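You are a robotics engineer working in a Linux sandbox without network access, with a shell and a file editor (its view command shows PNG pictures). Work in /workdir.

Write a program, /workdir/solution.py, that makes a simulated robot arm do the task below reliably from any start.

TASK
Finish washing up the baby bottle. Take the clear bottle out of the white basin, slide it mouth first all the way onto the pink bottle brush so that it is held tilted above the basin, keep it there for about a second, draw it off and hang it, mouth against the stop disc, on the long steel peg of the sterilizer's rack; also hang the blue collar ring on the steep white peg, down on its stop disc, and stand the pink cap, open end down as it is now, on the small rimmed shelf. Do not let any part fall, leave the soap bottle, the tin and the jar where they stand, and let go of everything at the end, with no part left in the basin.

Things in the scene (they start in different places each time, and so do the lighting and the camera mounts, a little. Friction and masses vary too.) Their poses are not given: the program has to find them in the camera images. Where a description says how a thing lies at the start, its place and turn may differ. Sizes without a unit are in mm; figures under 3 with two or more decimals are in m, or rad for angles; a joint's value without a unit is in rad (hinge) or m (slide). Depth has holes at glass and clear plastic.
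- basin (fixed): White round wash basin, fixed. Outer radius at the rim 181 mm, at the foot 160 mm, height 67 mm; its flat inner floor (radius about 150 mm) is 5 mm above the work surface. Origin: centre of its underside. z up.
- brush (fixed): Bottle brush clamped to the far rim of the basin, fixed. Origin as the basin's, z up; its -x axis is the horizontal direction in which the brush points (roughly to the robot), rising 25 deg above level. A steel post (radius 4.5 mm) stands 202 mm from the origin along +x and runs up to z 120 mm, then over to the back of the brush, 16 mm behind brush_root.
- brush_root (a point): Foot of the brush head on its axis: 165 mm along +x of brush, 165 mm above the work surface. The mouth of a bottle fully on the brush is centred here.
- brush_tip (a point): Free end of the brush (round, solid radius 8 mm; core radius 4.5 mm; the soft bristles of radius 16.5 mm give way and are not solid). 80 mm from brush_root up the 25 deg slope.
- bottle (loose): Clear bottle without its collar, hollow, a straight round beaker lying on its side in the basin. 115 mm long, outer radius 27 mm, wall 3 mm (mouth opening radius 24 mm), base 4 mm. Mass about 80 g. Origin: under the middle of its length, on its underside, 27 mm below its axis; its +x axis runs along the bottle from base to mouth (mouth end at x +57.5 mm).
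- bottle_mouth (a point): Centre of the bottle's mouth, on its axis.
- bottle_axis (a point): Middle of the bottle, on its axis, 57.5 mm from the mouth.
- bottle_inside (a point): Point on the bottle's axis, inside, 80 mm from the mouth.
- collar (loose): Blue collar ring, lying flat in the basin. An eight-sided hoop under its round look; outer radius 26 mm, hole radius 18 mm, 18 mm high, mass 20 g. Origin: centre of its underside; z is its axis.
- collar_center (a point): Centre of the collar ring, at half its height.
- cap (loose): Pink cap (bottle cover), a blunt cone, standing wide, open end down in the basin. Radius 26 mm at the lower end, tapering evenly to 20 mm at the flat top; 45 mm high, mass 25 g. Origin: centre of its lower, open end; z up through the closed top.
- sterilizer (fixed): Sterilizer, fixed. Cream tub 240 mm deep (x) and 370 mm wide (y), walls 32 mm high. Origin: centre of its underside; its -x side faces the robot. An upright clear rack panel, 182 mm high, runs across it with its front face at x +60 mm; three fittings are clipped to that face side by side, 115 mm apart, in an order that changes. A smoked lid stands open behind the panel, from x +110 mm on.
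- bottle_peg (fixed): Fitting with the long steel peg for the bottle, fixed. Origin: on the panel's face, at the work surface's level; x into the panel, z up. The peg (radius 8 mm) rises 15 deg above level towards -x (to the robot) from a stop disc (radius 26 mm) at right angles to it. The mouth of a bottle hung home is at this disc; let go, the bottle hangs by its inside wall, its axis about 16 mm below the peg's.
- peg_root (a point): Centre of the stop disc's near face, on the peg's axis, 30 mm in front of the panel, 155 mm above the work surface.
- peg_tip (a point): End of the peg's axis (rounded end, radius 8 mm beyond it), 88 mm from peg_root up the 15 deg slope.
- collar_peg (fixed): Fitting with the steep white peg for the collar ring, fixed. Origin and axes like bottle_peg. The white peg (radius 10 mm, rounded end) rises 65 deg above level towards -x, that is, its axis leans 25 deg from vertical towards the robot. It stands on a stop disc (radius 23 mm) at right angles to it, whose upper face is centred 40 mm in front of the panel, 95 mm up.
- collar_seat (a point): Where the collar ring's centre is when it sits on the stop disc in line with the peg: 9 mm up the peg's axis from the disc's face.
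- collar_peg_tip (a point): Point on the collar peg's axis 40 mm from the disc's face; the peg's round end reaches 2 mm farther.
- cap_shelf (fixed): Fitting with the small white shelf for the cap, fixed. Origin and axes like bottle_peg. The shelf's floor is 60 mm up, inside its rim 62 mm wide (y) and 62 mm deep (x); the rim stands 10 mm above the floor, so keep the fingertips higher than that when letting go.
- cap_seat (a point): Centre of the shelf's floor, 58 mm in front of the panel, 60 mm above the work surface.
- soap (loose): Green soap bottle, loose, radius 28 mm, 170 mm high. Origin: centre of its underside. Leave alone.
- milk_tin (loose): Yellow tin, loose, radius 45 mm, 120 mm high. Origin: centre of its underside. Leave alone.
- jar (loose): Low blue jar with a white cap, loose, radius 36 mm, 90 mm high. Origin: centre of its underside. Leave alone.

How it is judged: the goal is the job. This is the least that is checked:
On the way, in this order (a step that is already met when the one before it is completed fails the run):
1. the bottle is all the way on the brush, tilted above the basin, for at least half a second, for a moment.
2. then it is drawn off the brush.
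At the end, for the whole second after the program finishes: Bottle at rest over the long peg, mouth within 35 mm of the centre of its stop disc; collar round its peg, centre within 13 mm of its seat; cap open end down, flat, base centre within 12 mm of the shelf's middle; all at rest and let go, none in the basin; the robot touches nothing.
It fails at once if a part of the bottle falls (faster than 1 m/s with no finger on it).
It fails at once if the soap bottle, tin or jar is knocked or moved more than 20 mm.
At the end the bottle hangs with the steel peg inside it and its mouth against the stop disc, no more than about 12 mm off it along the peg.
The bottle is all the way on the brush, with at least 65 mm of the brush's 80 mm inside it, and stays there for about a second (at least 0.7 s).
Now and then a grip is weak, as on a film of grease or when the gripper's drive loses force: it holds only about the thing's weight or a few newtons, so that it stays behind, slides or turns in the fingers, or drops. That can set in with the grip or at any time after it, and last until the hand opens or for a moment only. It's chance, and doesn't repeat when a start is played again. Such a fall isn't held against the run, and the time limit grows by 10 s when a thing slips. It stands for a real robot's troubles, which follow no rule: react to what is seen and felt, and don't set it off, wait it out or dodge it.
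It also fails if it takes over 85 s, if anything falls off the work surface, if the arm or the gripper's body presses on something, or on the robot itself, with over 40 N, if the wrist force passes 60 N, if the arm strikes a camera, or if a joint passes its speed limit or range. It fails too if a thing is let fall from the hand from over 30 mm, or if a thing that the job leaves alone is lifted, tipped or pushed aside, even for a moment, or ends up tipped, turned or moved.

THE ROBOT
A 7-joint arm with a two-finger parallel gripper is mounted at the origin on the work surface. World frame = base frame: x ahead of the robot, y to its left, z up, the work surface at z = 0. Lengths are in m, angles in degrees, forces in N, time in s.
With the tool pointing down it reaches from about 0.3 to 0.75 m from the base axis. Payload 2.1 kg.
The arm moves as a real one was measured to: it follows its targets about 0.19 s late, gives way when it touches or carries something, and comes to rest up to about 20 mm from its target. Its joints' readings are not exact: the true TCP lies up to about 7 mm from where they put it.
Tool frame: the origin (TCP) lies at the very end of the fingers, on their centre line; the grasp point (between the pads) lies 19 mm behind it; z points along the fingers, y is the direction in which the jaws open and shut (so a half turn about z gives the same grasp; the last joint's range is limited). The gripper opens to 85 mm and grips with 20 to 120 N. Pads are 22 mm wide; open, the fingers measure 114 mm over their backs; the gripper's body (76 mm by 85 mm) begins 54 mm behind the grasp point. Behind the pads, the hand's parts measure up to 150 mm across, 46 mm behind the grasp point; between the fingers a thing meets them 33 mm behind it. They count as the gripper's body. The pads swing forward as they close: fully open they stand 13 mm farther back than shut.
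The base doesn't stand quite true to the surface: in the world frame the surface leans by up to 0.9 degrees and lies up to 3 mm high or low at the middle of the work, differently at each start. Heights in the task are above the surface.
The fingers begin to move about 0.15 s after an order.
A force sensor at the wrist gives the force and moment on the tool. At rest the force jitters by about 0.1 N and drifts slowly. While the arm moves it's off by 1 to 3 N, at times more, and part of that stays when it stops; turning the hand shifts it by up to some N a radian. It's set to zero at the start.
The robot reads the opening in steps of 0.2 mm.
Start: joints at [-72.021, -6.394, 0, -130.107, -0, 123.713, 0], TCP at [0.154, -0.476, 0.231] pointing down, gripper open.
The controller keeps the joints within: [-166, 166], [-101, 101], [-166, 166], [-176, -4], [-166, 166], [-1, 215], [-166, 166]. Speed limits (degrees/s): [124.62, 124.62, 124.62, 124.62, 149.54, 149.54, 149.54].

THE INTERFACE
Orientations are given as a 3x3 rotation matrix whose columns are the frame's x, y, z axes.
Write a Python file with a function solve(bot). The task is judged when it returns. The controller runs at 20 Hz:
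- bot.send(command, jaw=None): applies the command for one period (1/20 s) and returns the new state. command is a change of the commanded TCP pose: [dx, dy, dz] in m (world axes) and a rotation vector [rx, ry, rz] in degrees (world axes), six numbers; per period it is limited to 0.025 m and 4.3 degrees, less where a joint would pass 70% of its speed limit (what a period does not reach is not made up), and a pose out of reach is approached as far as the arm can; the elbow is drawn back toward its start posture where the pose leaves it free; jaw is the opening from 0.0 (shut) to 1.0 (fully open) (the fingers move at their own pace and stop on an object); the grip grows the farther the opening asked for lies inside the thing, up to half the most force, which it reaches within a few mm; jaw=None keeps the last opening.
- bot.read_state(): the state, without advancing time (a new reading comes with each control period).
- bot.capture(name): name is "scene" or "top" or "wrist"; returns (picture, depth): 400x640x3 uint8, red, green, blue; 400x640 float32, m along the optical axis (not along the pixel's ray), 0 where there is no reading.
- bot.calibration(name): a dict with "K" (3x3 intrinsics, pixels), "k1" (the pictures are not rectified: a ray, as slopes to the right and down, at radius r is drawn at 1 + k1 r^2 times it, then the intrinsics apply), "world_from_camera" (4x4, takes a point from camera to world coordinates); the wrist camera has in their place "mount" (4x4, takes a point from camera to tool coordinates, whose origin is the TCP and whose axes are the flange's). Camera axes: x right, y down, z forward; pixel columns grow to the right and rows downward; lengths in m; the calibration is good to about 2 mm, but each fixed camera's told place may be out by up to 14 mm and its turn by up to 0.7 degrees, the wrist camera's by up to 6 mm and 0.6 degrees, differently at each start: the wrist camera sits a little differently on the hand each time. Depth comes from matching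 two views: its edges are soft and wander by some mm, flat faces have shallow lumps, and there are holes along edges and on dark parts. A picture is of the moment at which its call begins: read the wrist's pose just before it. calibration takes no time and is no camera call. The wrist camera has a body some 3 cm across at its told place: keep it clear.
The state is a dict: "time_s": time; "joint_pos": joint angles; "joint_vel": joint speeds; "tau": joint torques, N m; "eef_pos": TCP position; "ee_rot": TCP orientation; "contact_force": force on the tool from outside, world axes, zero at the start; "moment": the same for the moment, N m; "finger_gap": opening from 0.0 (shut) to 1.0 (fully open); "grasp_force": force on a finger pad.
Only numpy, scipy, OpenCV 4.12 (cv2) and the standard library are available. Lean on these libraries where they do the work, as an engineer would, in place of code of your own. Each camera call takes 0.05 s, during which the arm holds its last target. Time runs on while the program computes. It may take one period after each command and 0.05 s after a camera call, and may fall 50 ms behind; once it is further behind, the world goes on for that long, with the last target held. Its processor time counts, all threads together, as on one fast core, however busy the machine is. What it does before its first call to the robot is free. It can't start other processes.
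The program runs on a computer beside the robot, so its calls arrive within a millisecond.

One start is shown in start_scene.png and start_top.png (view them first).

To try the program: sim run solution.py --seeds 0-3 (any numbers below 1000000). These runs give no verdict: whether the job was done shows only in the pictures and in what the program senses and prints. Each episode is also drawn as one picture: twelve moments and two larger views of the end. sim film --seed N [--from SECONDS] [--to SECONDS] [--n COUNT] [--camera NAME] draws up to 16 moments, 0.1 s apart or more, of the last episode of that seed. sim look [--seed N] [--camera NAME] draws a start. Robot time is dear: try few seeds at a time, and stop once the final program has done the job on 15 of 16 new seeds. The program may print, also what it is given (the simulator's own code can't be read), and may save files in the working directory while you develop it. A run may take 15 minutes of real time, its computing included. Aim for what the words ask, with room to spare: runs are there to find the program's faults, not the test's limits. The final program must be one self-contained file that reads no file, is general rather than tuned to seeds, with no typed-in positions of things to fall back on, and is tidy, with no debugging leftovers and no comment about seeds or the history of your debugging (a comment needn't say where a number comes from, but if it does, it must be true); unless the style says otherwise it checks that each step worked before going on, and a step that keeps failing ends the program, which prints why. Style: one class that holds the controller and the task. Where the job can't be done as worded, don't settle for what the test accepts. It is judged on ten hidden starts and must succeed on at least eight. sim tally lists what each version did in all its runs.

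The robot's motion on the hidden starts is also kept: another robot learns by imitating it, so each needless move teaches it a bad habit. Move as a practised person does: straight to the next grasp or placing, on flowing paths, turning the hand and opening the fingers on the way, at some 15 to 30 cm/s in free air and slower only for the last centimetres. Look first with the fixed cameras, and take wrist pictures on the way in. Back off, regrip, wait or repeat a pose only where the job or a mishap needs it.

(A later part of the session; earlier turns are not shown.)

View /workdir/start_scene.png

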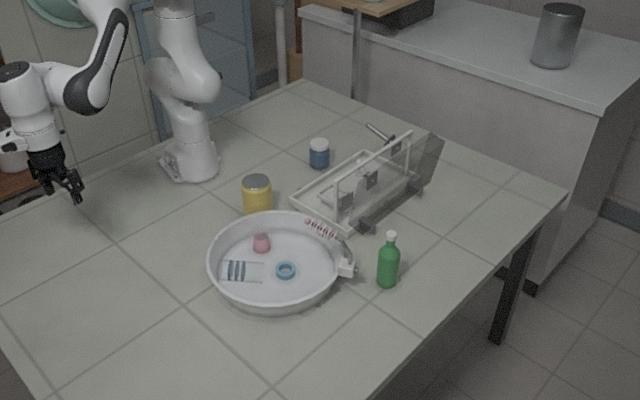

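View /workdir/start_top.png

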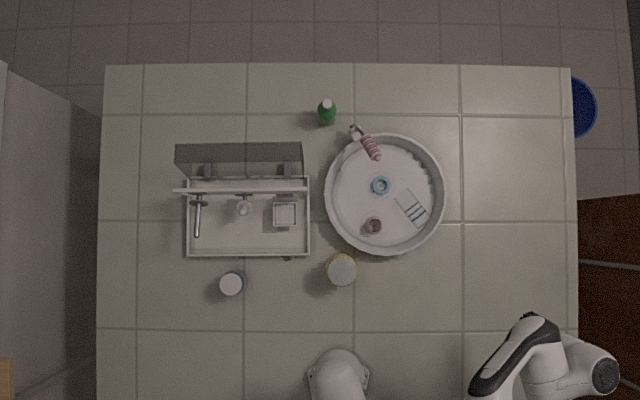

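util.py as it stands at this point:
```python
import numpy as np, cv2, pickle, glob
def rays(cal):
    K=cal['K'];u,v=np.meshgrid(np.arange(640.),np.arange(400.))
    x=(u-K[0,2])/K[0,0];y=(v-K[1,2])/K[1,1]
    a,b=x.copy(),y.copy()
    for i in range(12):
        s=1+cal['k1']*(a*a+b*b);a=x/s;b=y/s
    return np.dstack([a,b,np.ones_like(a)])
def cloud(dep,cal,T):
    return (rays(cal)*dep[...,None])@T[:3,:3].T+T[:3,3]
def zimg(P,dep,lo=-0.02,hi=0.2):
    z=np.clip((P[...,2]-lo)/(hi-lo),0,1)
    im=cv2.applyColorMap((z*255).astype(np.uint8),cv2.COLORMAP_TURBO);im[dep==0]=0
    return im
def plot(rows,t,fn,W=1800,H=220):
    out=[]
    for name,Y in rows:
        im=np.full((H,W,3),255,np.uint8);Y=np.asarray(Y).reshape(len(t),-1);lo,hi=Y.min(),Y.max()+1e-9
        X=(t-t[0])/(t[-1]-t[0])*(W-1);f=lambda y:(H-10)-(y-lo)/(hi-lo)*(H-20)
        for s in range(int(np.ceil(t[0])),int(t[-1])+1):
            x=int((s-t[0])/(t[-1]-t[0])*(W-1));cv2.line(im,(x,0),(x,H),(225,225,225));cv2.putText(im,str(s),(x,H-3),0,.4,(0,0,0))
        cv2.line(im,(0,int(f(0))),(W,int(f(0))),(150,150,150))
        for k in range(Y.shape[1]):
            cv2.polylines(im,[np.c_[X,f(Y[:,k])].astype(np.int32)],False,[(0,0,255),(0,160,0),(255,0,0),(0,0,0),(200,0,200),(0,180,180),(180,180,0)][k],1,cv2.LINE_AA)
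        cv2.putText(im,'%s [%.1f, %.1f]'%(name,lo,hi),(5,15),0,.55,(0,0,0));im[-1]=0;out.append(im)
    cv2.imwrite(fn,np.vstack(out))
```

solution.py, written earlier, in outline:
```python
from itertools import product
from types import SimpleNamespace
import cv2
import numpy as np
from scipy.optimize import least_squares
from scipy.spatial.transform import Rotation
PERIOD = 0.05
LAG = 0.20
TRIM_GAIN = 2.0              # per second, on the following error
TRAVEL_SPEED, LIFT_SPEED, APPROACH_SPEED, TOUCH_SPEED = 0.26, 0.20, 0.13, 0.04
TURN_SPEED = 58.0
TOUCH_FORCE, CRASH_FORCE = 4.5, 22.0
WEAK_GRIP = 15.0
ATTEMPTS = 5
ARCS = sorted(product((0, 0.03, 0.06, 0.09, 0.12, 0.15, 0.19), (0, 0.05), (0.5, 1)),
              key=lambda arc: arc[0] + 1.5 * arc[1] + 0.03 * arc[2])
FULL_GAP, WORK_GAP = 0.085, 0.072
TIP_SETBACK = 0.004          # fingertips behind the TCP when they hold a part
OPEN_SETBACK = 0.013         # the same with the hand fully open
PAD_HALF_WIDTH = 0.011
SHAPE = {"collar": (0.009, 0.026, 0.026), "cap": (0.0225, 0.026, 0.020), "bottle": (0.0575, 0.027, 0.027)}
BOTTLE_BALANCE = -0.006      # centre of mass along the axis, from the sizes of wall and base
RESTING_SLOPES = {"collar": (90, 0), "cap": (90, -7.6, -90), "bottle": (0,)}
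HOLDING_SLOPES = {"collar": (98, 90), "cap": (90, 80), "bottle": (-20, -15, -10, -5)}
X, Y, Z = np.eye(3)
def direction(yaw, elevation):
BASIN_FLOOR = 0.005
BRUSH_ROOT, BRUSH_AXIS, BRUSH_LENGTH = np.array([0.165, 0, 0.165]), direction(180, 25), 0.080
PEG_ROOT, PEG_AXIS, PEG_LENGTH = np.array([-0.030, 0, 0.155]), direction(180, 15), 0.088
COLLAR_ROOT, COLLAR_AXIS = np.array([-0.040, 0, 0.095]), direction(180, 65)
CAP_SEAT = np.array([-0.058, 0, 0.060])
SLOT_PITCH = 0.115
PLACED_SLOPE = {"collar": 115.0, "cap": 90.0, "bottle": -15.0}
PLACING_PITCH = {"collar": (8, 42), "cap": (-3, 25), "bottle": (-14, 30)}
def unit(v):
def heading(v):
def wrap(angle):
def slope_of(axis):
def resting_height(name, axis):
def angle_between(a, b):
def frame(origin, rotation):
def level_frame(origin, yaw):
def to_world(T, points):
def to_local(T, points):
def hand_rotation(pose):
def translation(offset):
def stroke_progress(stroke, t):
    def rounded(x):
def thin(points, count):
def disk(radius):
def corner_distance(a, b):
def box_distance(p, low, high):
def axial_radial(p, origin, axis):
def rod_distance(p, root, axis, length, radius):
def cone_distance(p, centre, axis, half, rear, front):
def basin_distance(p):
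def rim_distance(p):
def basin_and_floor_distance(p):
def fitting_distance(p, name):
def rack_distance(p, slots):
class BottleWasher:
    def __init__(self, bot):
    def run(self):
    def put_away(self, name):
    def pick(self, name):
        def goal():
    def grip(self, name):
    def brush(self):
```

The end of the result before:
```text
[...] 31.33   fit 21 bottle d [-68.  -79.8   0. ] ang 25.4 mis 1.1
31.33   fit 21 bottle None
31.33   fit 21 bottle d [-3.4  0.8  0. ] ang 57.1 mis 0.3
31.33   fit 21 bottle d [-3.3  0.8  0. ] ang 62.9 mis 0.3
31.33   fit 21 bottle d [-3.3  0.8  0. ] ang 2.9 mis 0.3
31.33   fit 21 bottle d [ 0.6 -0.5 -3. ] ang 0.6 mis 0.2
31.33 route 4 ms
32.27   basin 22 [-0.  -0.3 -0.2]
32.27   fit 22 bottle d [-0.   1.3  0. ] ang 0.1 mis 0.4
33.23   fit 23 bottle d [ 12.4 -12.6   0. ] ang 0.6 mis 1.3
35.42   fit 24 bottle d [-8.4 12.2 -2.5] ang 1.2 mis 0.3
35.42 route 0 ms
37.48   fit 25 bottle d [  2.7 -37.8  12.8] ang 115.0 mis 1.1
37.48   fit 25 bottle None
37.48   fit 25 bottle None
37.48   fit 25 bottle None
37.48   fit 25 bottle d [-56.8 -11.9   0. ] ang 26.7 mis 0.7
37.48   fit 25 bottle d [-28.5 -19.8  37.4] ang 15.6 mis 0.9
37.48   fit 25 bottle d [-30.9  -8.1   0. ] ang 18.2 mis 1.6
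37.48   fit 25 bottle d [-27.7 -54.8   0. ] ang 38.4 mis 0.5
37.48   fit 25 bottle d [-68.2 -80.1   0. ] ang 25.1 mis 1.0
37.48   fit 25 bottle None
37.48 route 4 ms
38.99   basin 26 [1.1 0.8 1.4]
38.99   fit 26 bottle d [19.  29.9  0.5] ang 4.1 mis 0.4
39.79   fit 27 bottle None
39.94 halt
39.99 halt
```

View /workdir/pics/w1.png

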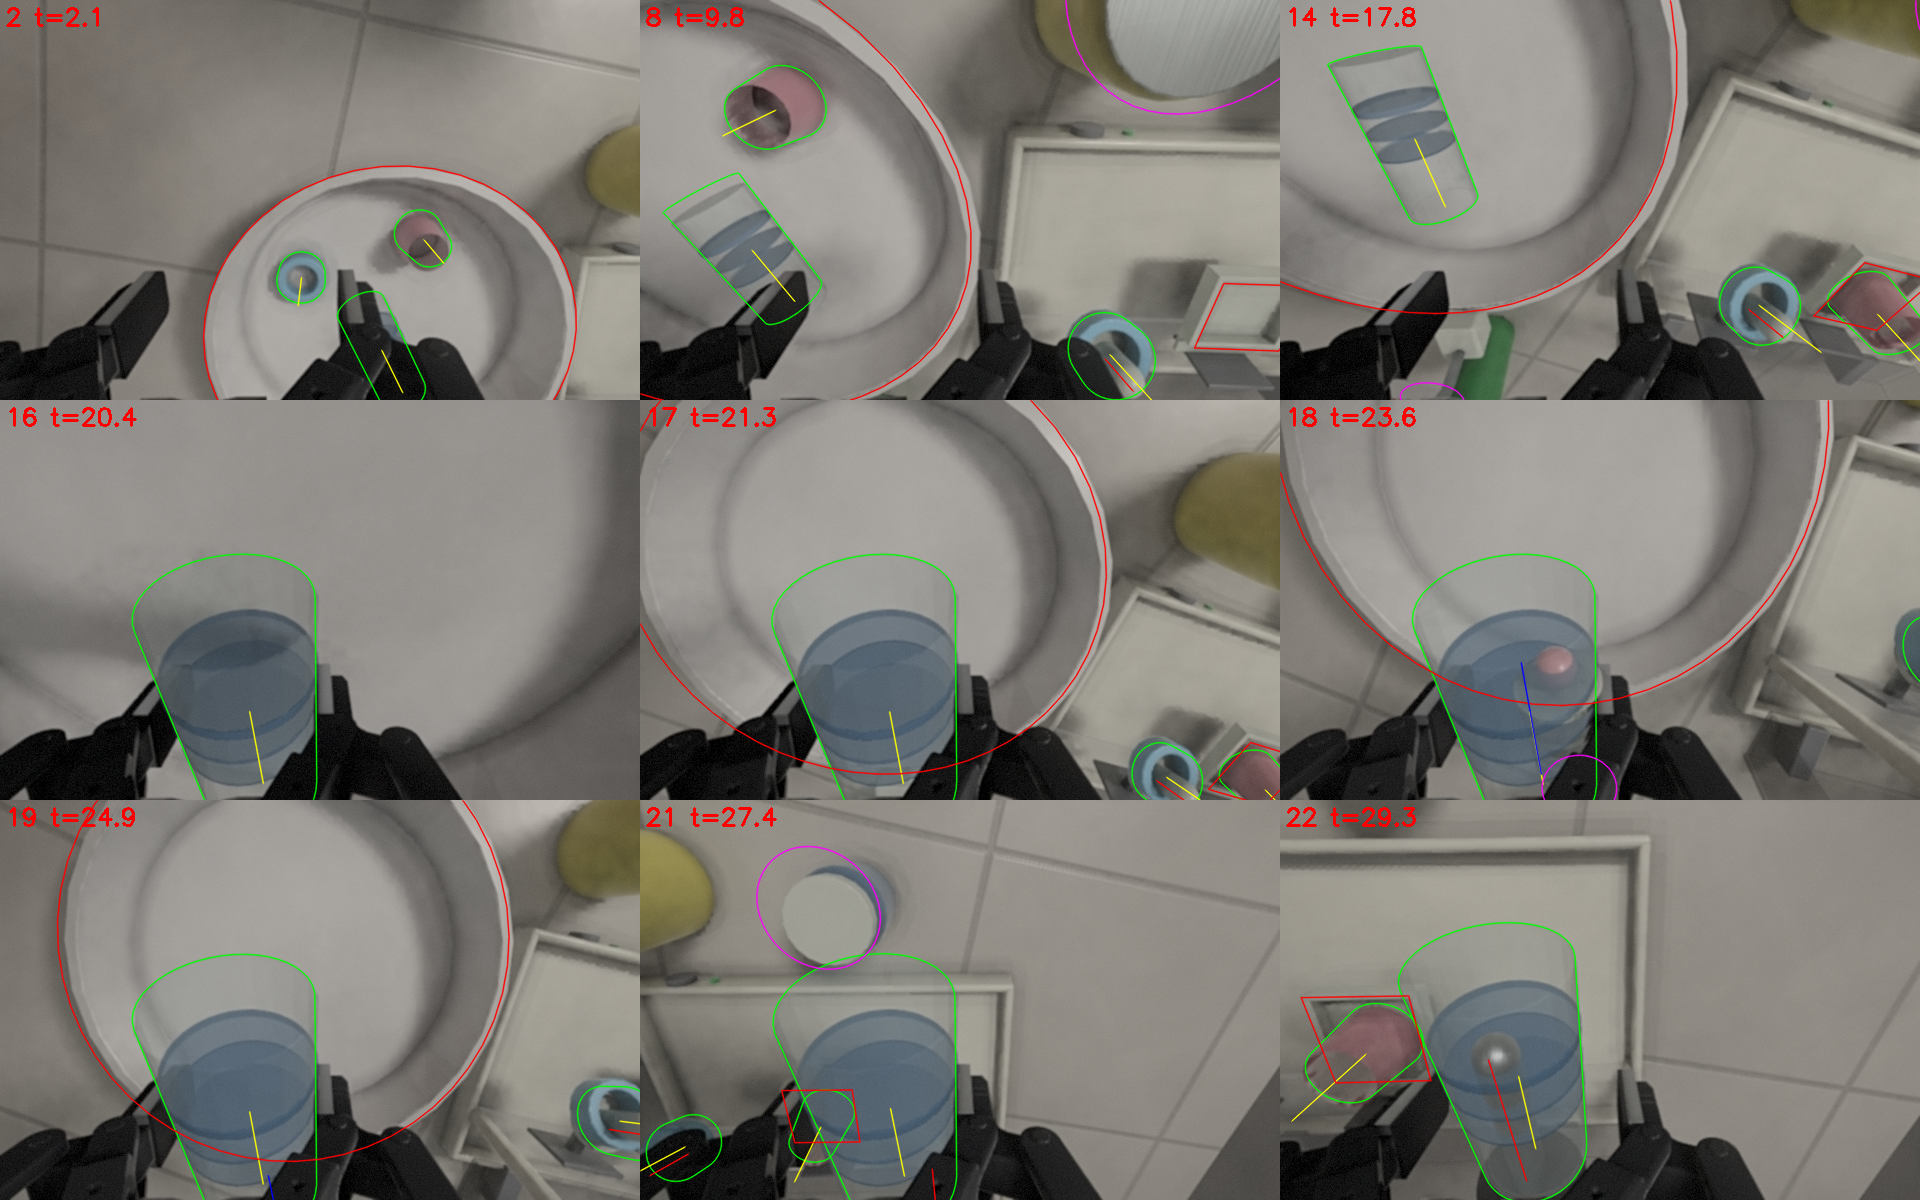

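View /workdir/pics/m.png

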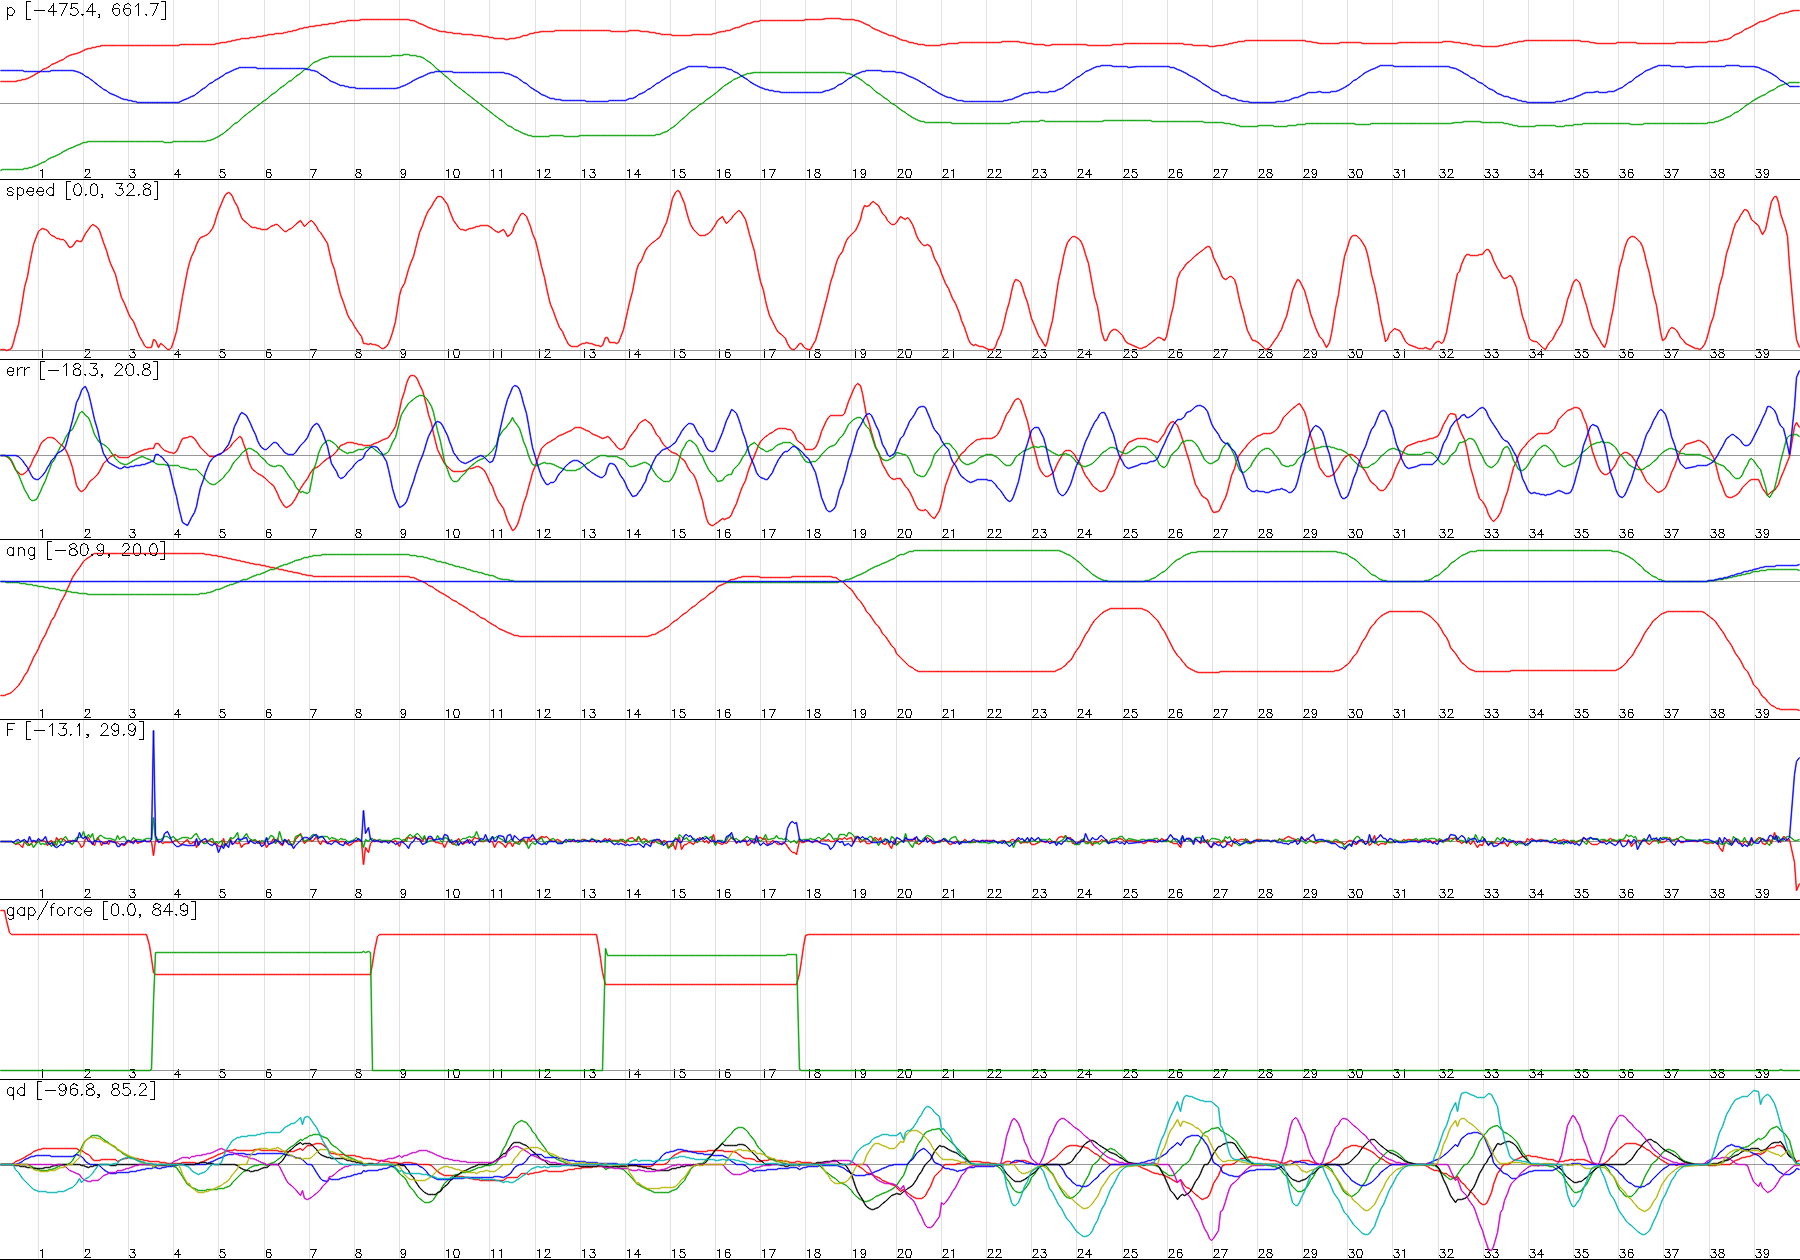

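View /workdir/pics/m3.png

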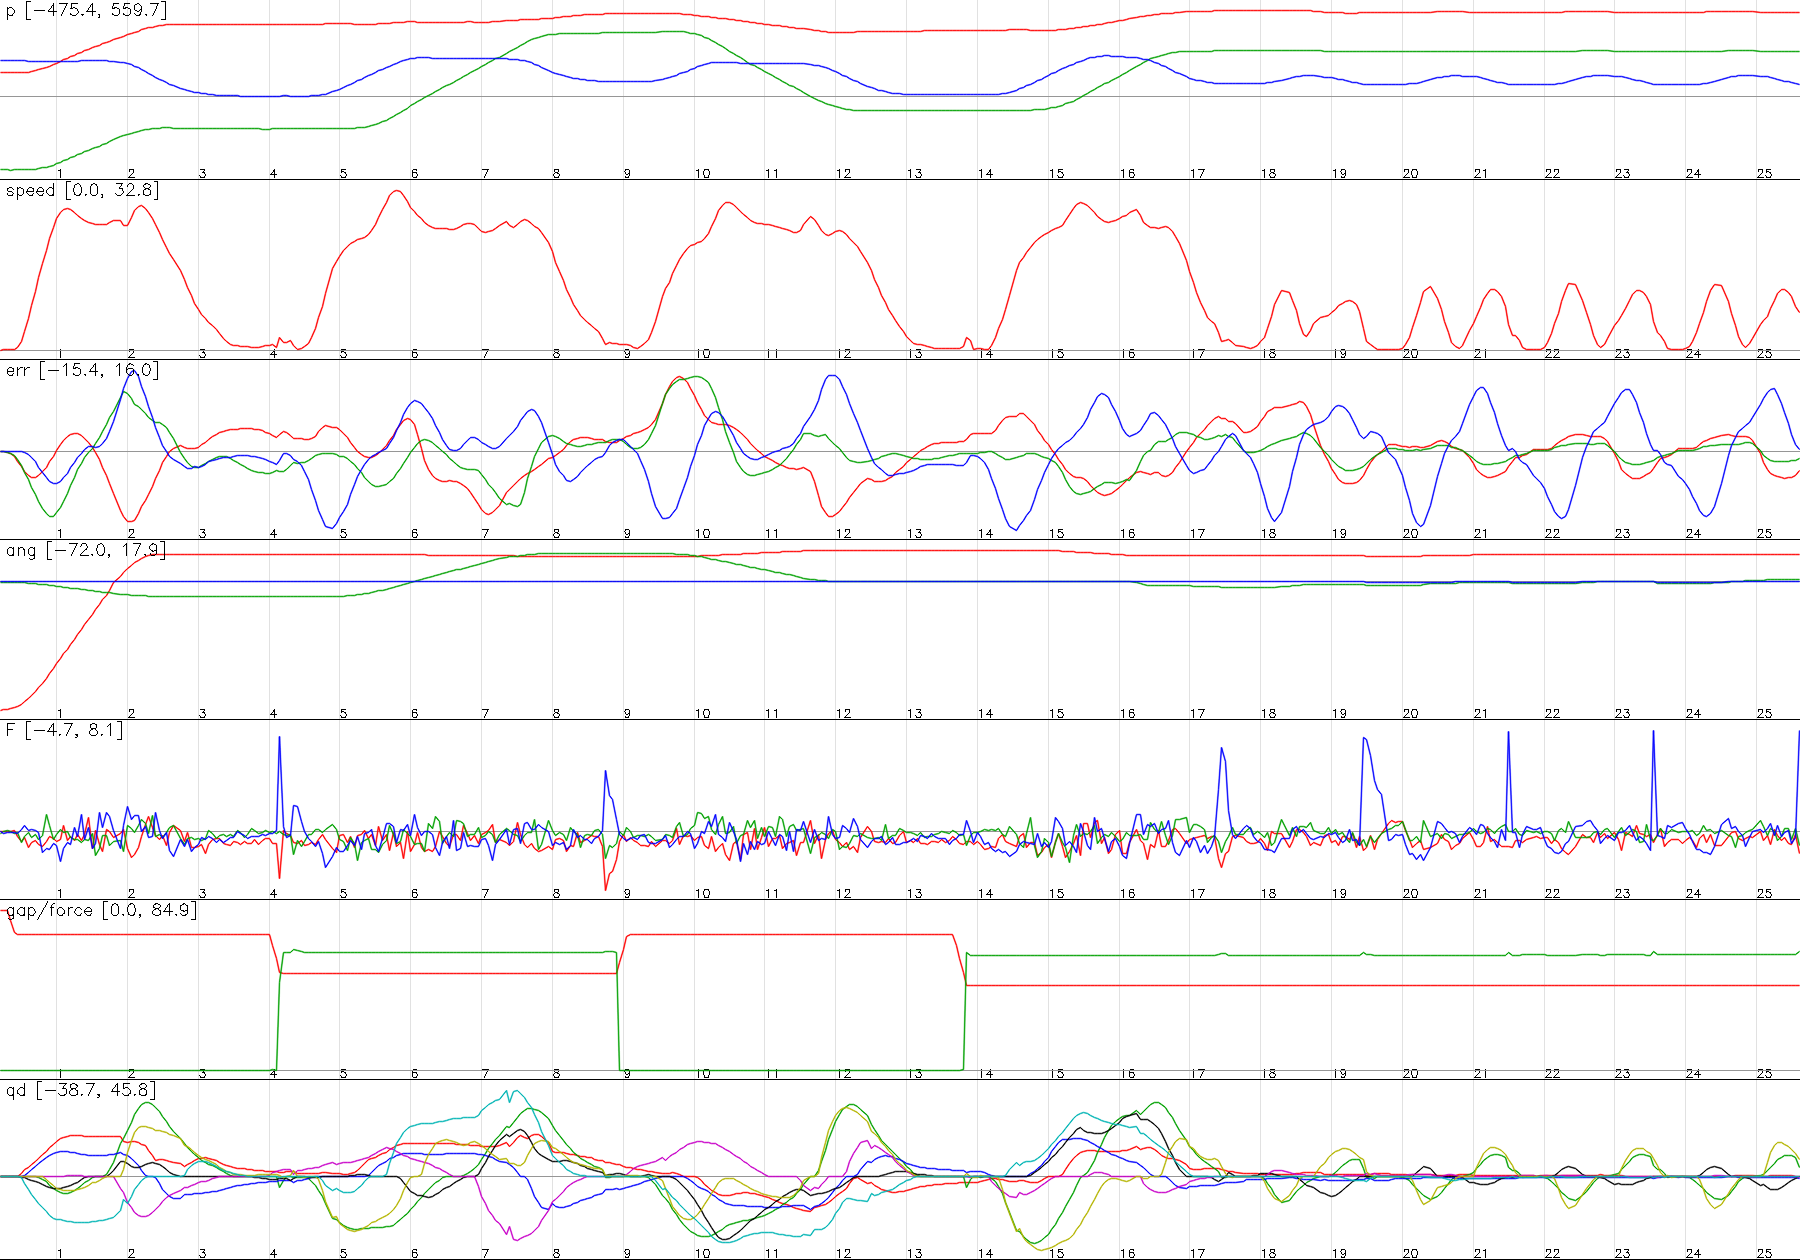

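```bash
cd /workdir; which gcc cc g++; cat > plant.py <<'E'
import numpy as np, pickle
from scipy.spatial.transform import Rotation as Rot
import solution as S
DH=[(0,.333,0),(0,0,-90),(0,.316,90),(.0825,0,90),(-.0825,.384,-90),(0,0,90),(.088,0,90)]
MS=[4.97,.647,3.229,3.588,1.226,1.667,.736+1.2]
CM=np.array([(.0039,.0021,-.0476),(-.0031,-.0287,.0035),(.0275,.0393,-.0665),(-.0532,.1044,.0275),(-.012,.0411,-.0384),(.0601,-.0141,-.0105),(0,0,.125)])
def kin(q,mass=False):
    T=np.eye(4);Ts=[]
    for (a,d,al),t in zip(DH,q):
        ca,sa=np.cos(np.radians(al)),np.sin(np.radians(al));c,s=np.cos(t),np.sin(t)
        T=T@np.array([[c,-s,0,a],[s*ca,c*ca,-sa,-d*sa],[s*sa,c*sa,ca,d*ca],[0,0,0,1]]);Ts.append(T)
    Ts=np.array(Ts);Z=Ts[:,:3,2];O=Ts[:,:3,3];p=O[6]+.28*Z[6]
    J=np.vstack([np.cross(Z,p-O).T,Z.T])
    if not mass:return p,T[:3,:3],J
    M=np.zeros((7,7))
    for i in range(7):
        Jv=np.cross(Z,Ts[i,:3,:3]@CM[i]+O[i]-O).T;Jv[:,i+1:]=0;Jw=Z.T.copy();Jw[:,i+1:]=0;M+=MS[i]*(Jv.T@Jv+.005*Jw.T@Jw)
    return p,T[:3,:3],J,M,np.vstack([np.cross(Z,O[6]+.107*Z[6]-O).T,Z.T])
def ik(q,p,R):
    for k in range(3):
        pp,RR,J=kin(q);q=q+np.linalg.pinv(J)@np.r_[p-pp,Rot.from_matrix(R@RR.T).as_rotvec()]
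    return q
def data(f,t1):
    d=pickle.load(open(f,'rb'))
    if 'log' in d: L=d['log']
    else: L=[(l[0][:3]+l[2][:3],Rot.from_rotvec(l[2][3:]).as_matrix()@S.hand_rotation(l[0]),l[1]) for l in d['L']]
    L=[l for l in L if l[2]['time_s']<t1]
    t=np.array([l[2]['time_s'] for l in L]);q=np.radians([l[2]['joint_pos'] for l in L])
    qd=np.array([ik(q[min(i+4,len(L)-1)],l[0],l[1]) for i,l in enumerate(L)])
    return dict(t=t,q=q,qd=qd,v=np.radians([l[2]['joint_vel'] for l in L]),tau=np.array([l[2]['tau'] for l in L]),F=np.array([l[2]['contact_force'] for l in L]),K=[kin(x,True) for x in q])
E
cat > t12.py <<'E'
from plant import *
from util import plot
np.set_printoptions(precision=3,suppress=True,linewidth=170)
D=data('data/q_00.pkl',26)
# gravity torque from the mass model
def grav(q):
    def U(q):
        T=np.eye(4);u=0
        for (a,d,al),t,m,c in zip(DH,q,MS,CM):
            ca,sa=np.cos(np.radians(al)),np.sin(np.radians(al));cc,s=np.cos(t),np.sin(t)
            T=T@np.array([[cc,-s,0,a],[s*ca,cc*ca,-sa,-d*sa],[s*sa,cc*sa,ca,d*ca],[0,0,0,1]]);u+=9.81*m*(T[2,:3]@c+T[2,3])
        return u
    return np.array([(U(q+1e-5*e)-U(q))/1e-5 for e in np.eye(7)])
D2=data('data/r_3.pkl',26)
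for D,fn in ((D,'pics/m.png'),(D2,'pics/w.png')):
  g=np.array([grav(q) for q in D['q']])
  e=np.degrees(D['qd']-D['q']-.185*D['v']-.012*np.gradient(D['v'],D['t'],axis=0))
  plot([('j%d err(r) vel/20(g) tau(b)'%(j+1),np.c_[np.clip(e[:,j],-3,3),np.clip(np.degrees(D['v'][:,j])/10,-2,2),np.clip(D['tau'][:,j]-g[:,j],-3,3)]) for j in range(7)],D['t'],fn,H=190)
E
python3 t12.py
```

View /workdir/pics/m.png

View /workdir/pics/w.png

```text
which: no gcc in (/usr/local/sbin:/usr/local/bin:/usr/sbin:/usr/bin:/sbin:/bin)
which: no cc in (/usr/local/sbin:/usr/local/bin:/usr/sbin:/usr/bin:/sbin:/bin)
which: no g++ in (/usr/local/sbin:/usr/local/bin:/usr/sbin:/usr/bin:/sbin:/bin)
```

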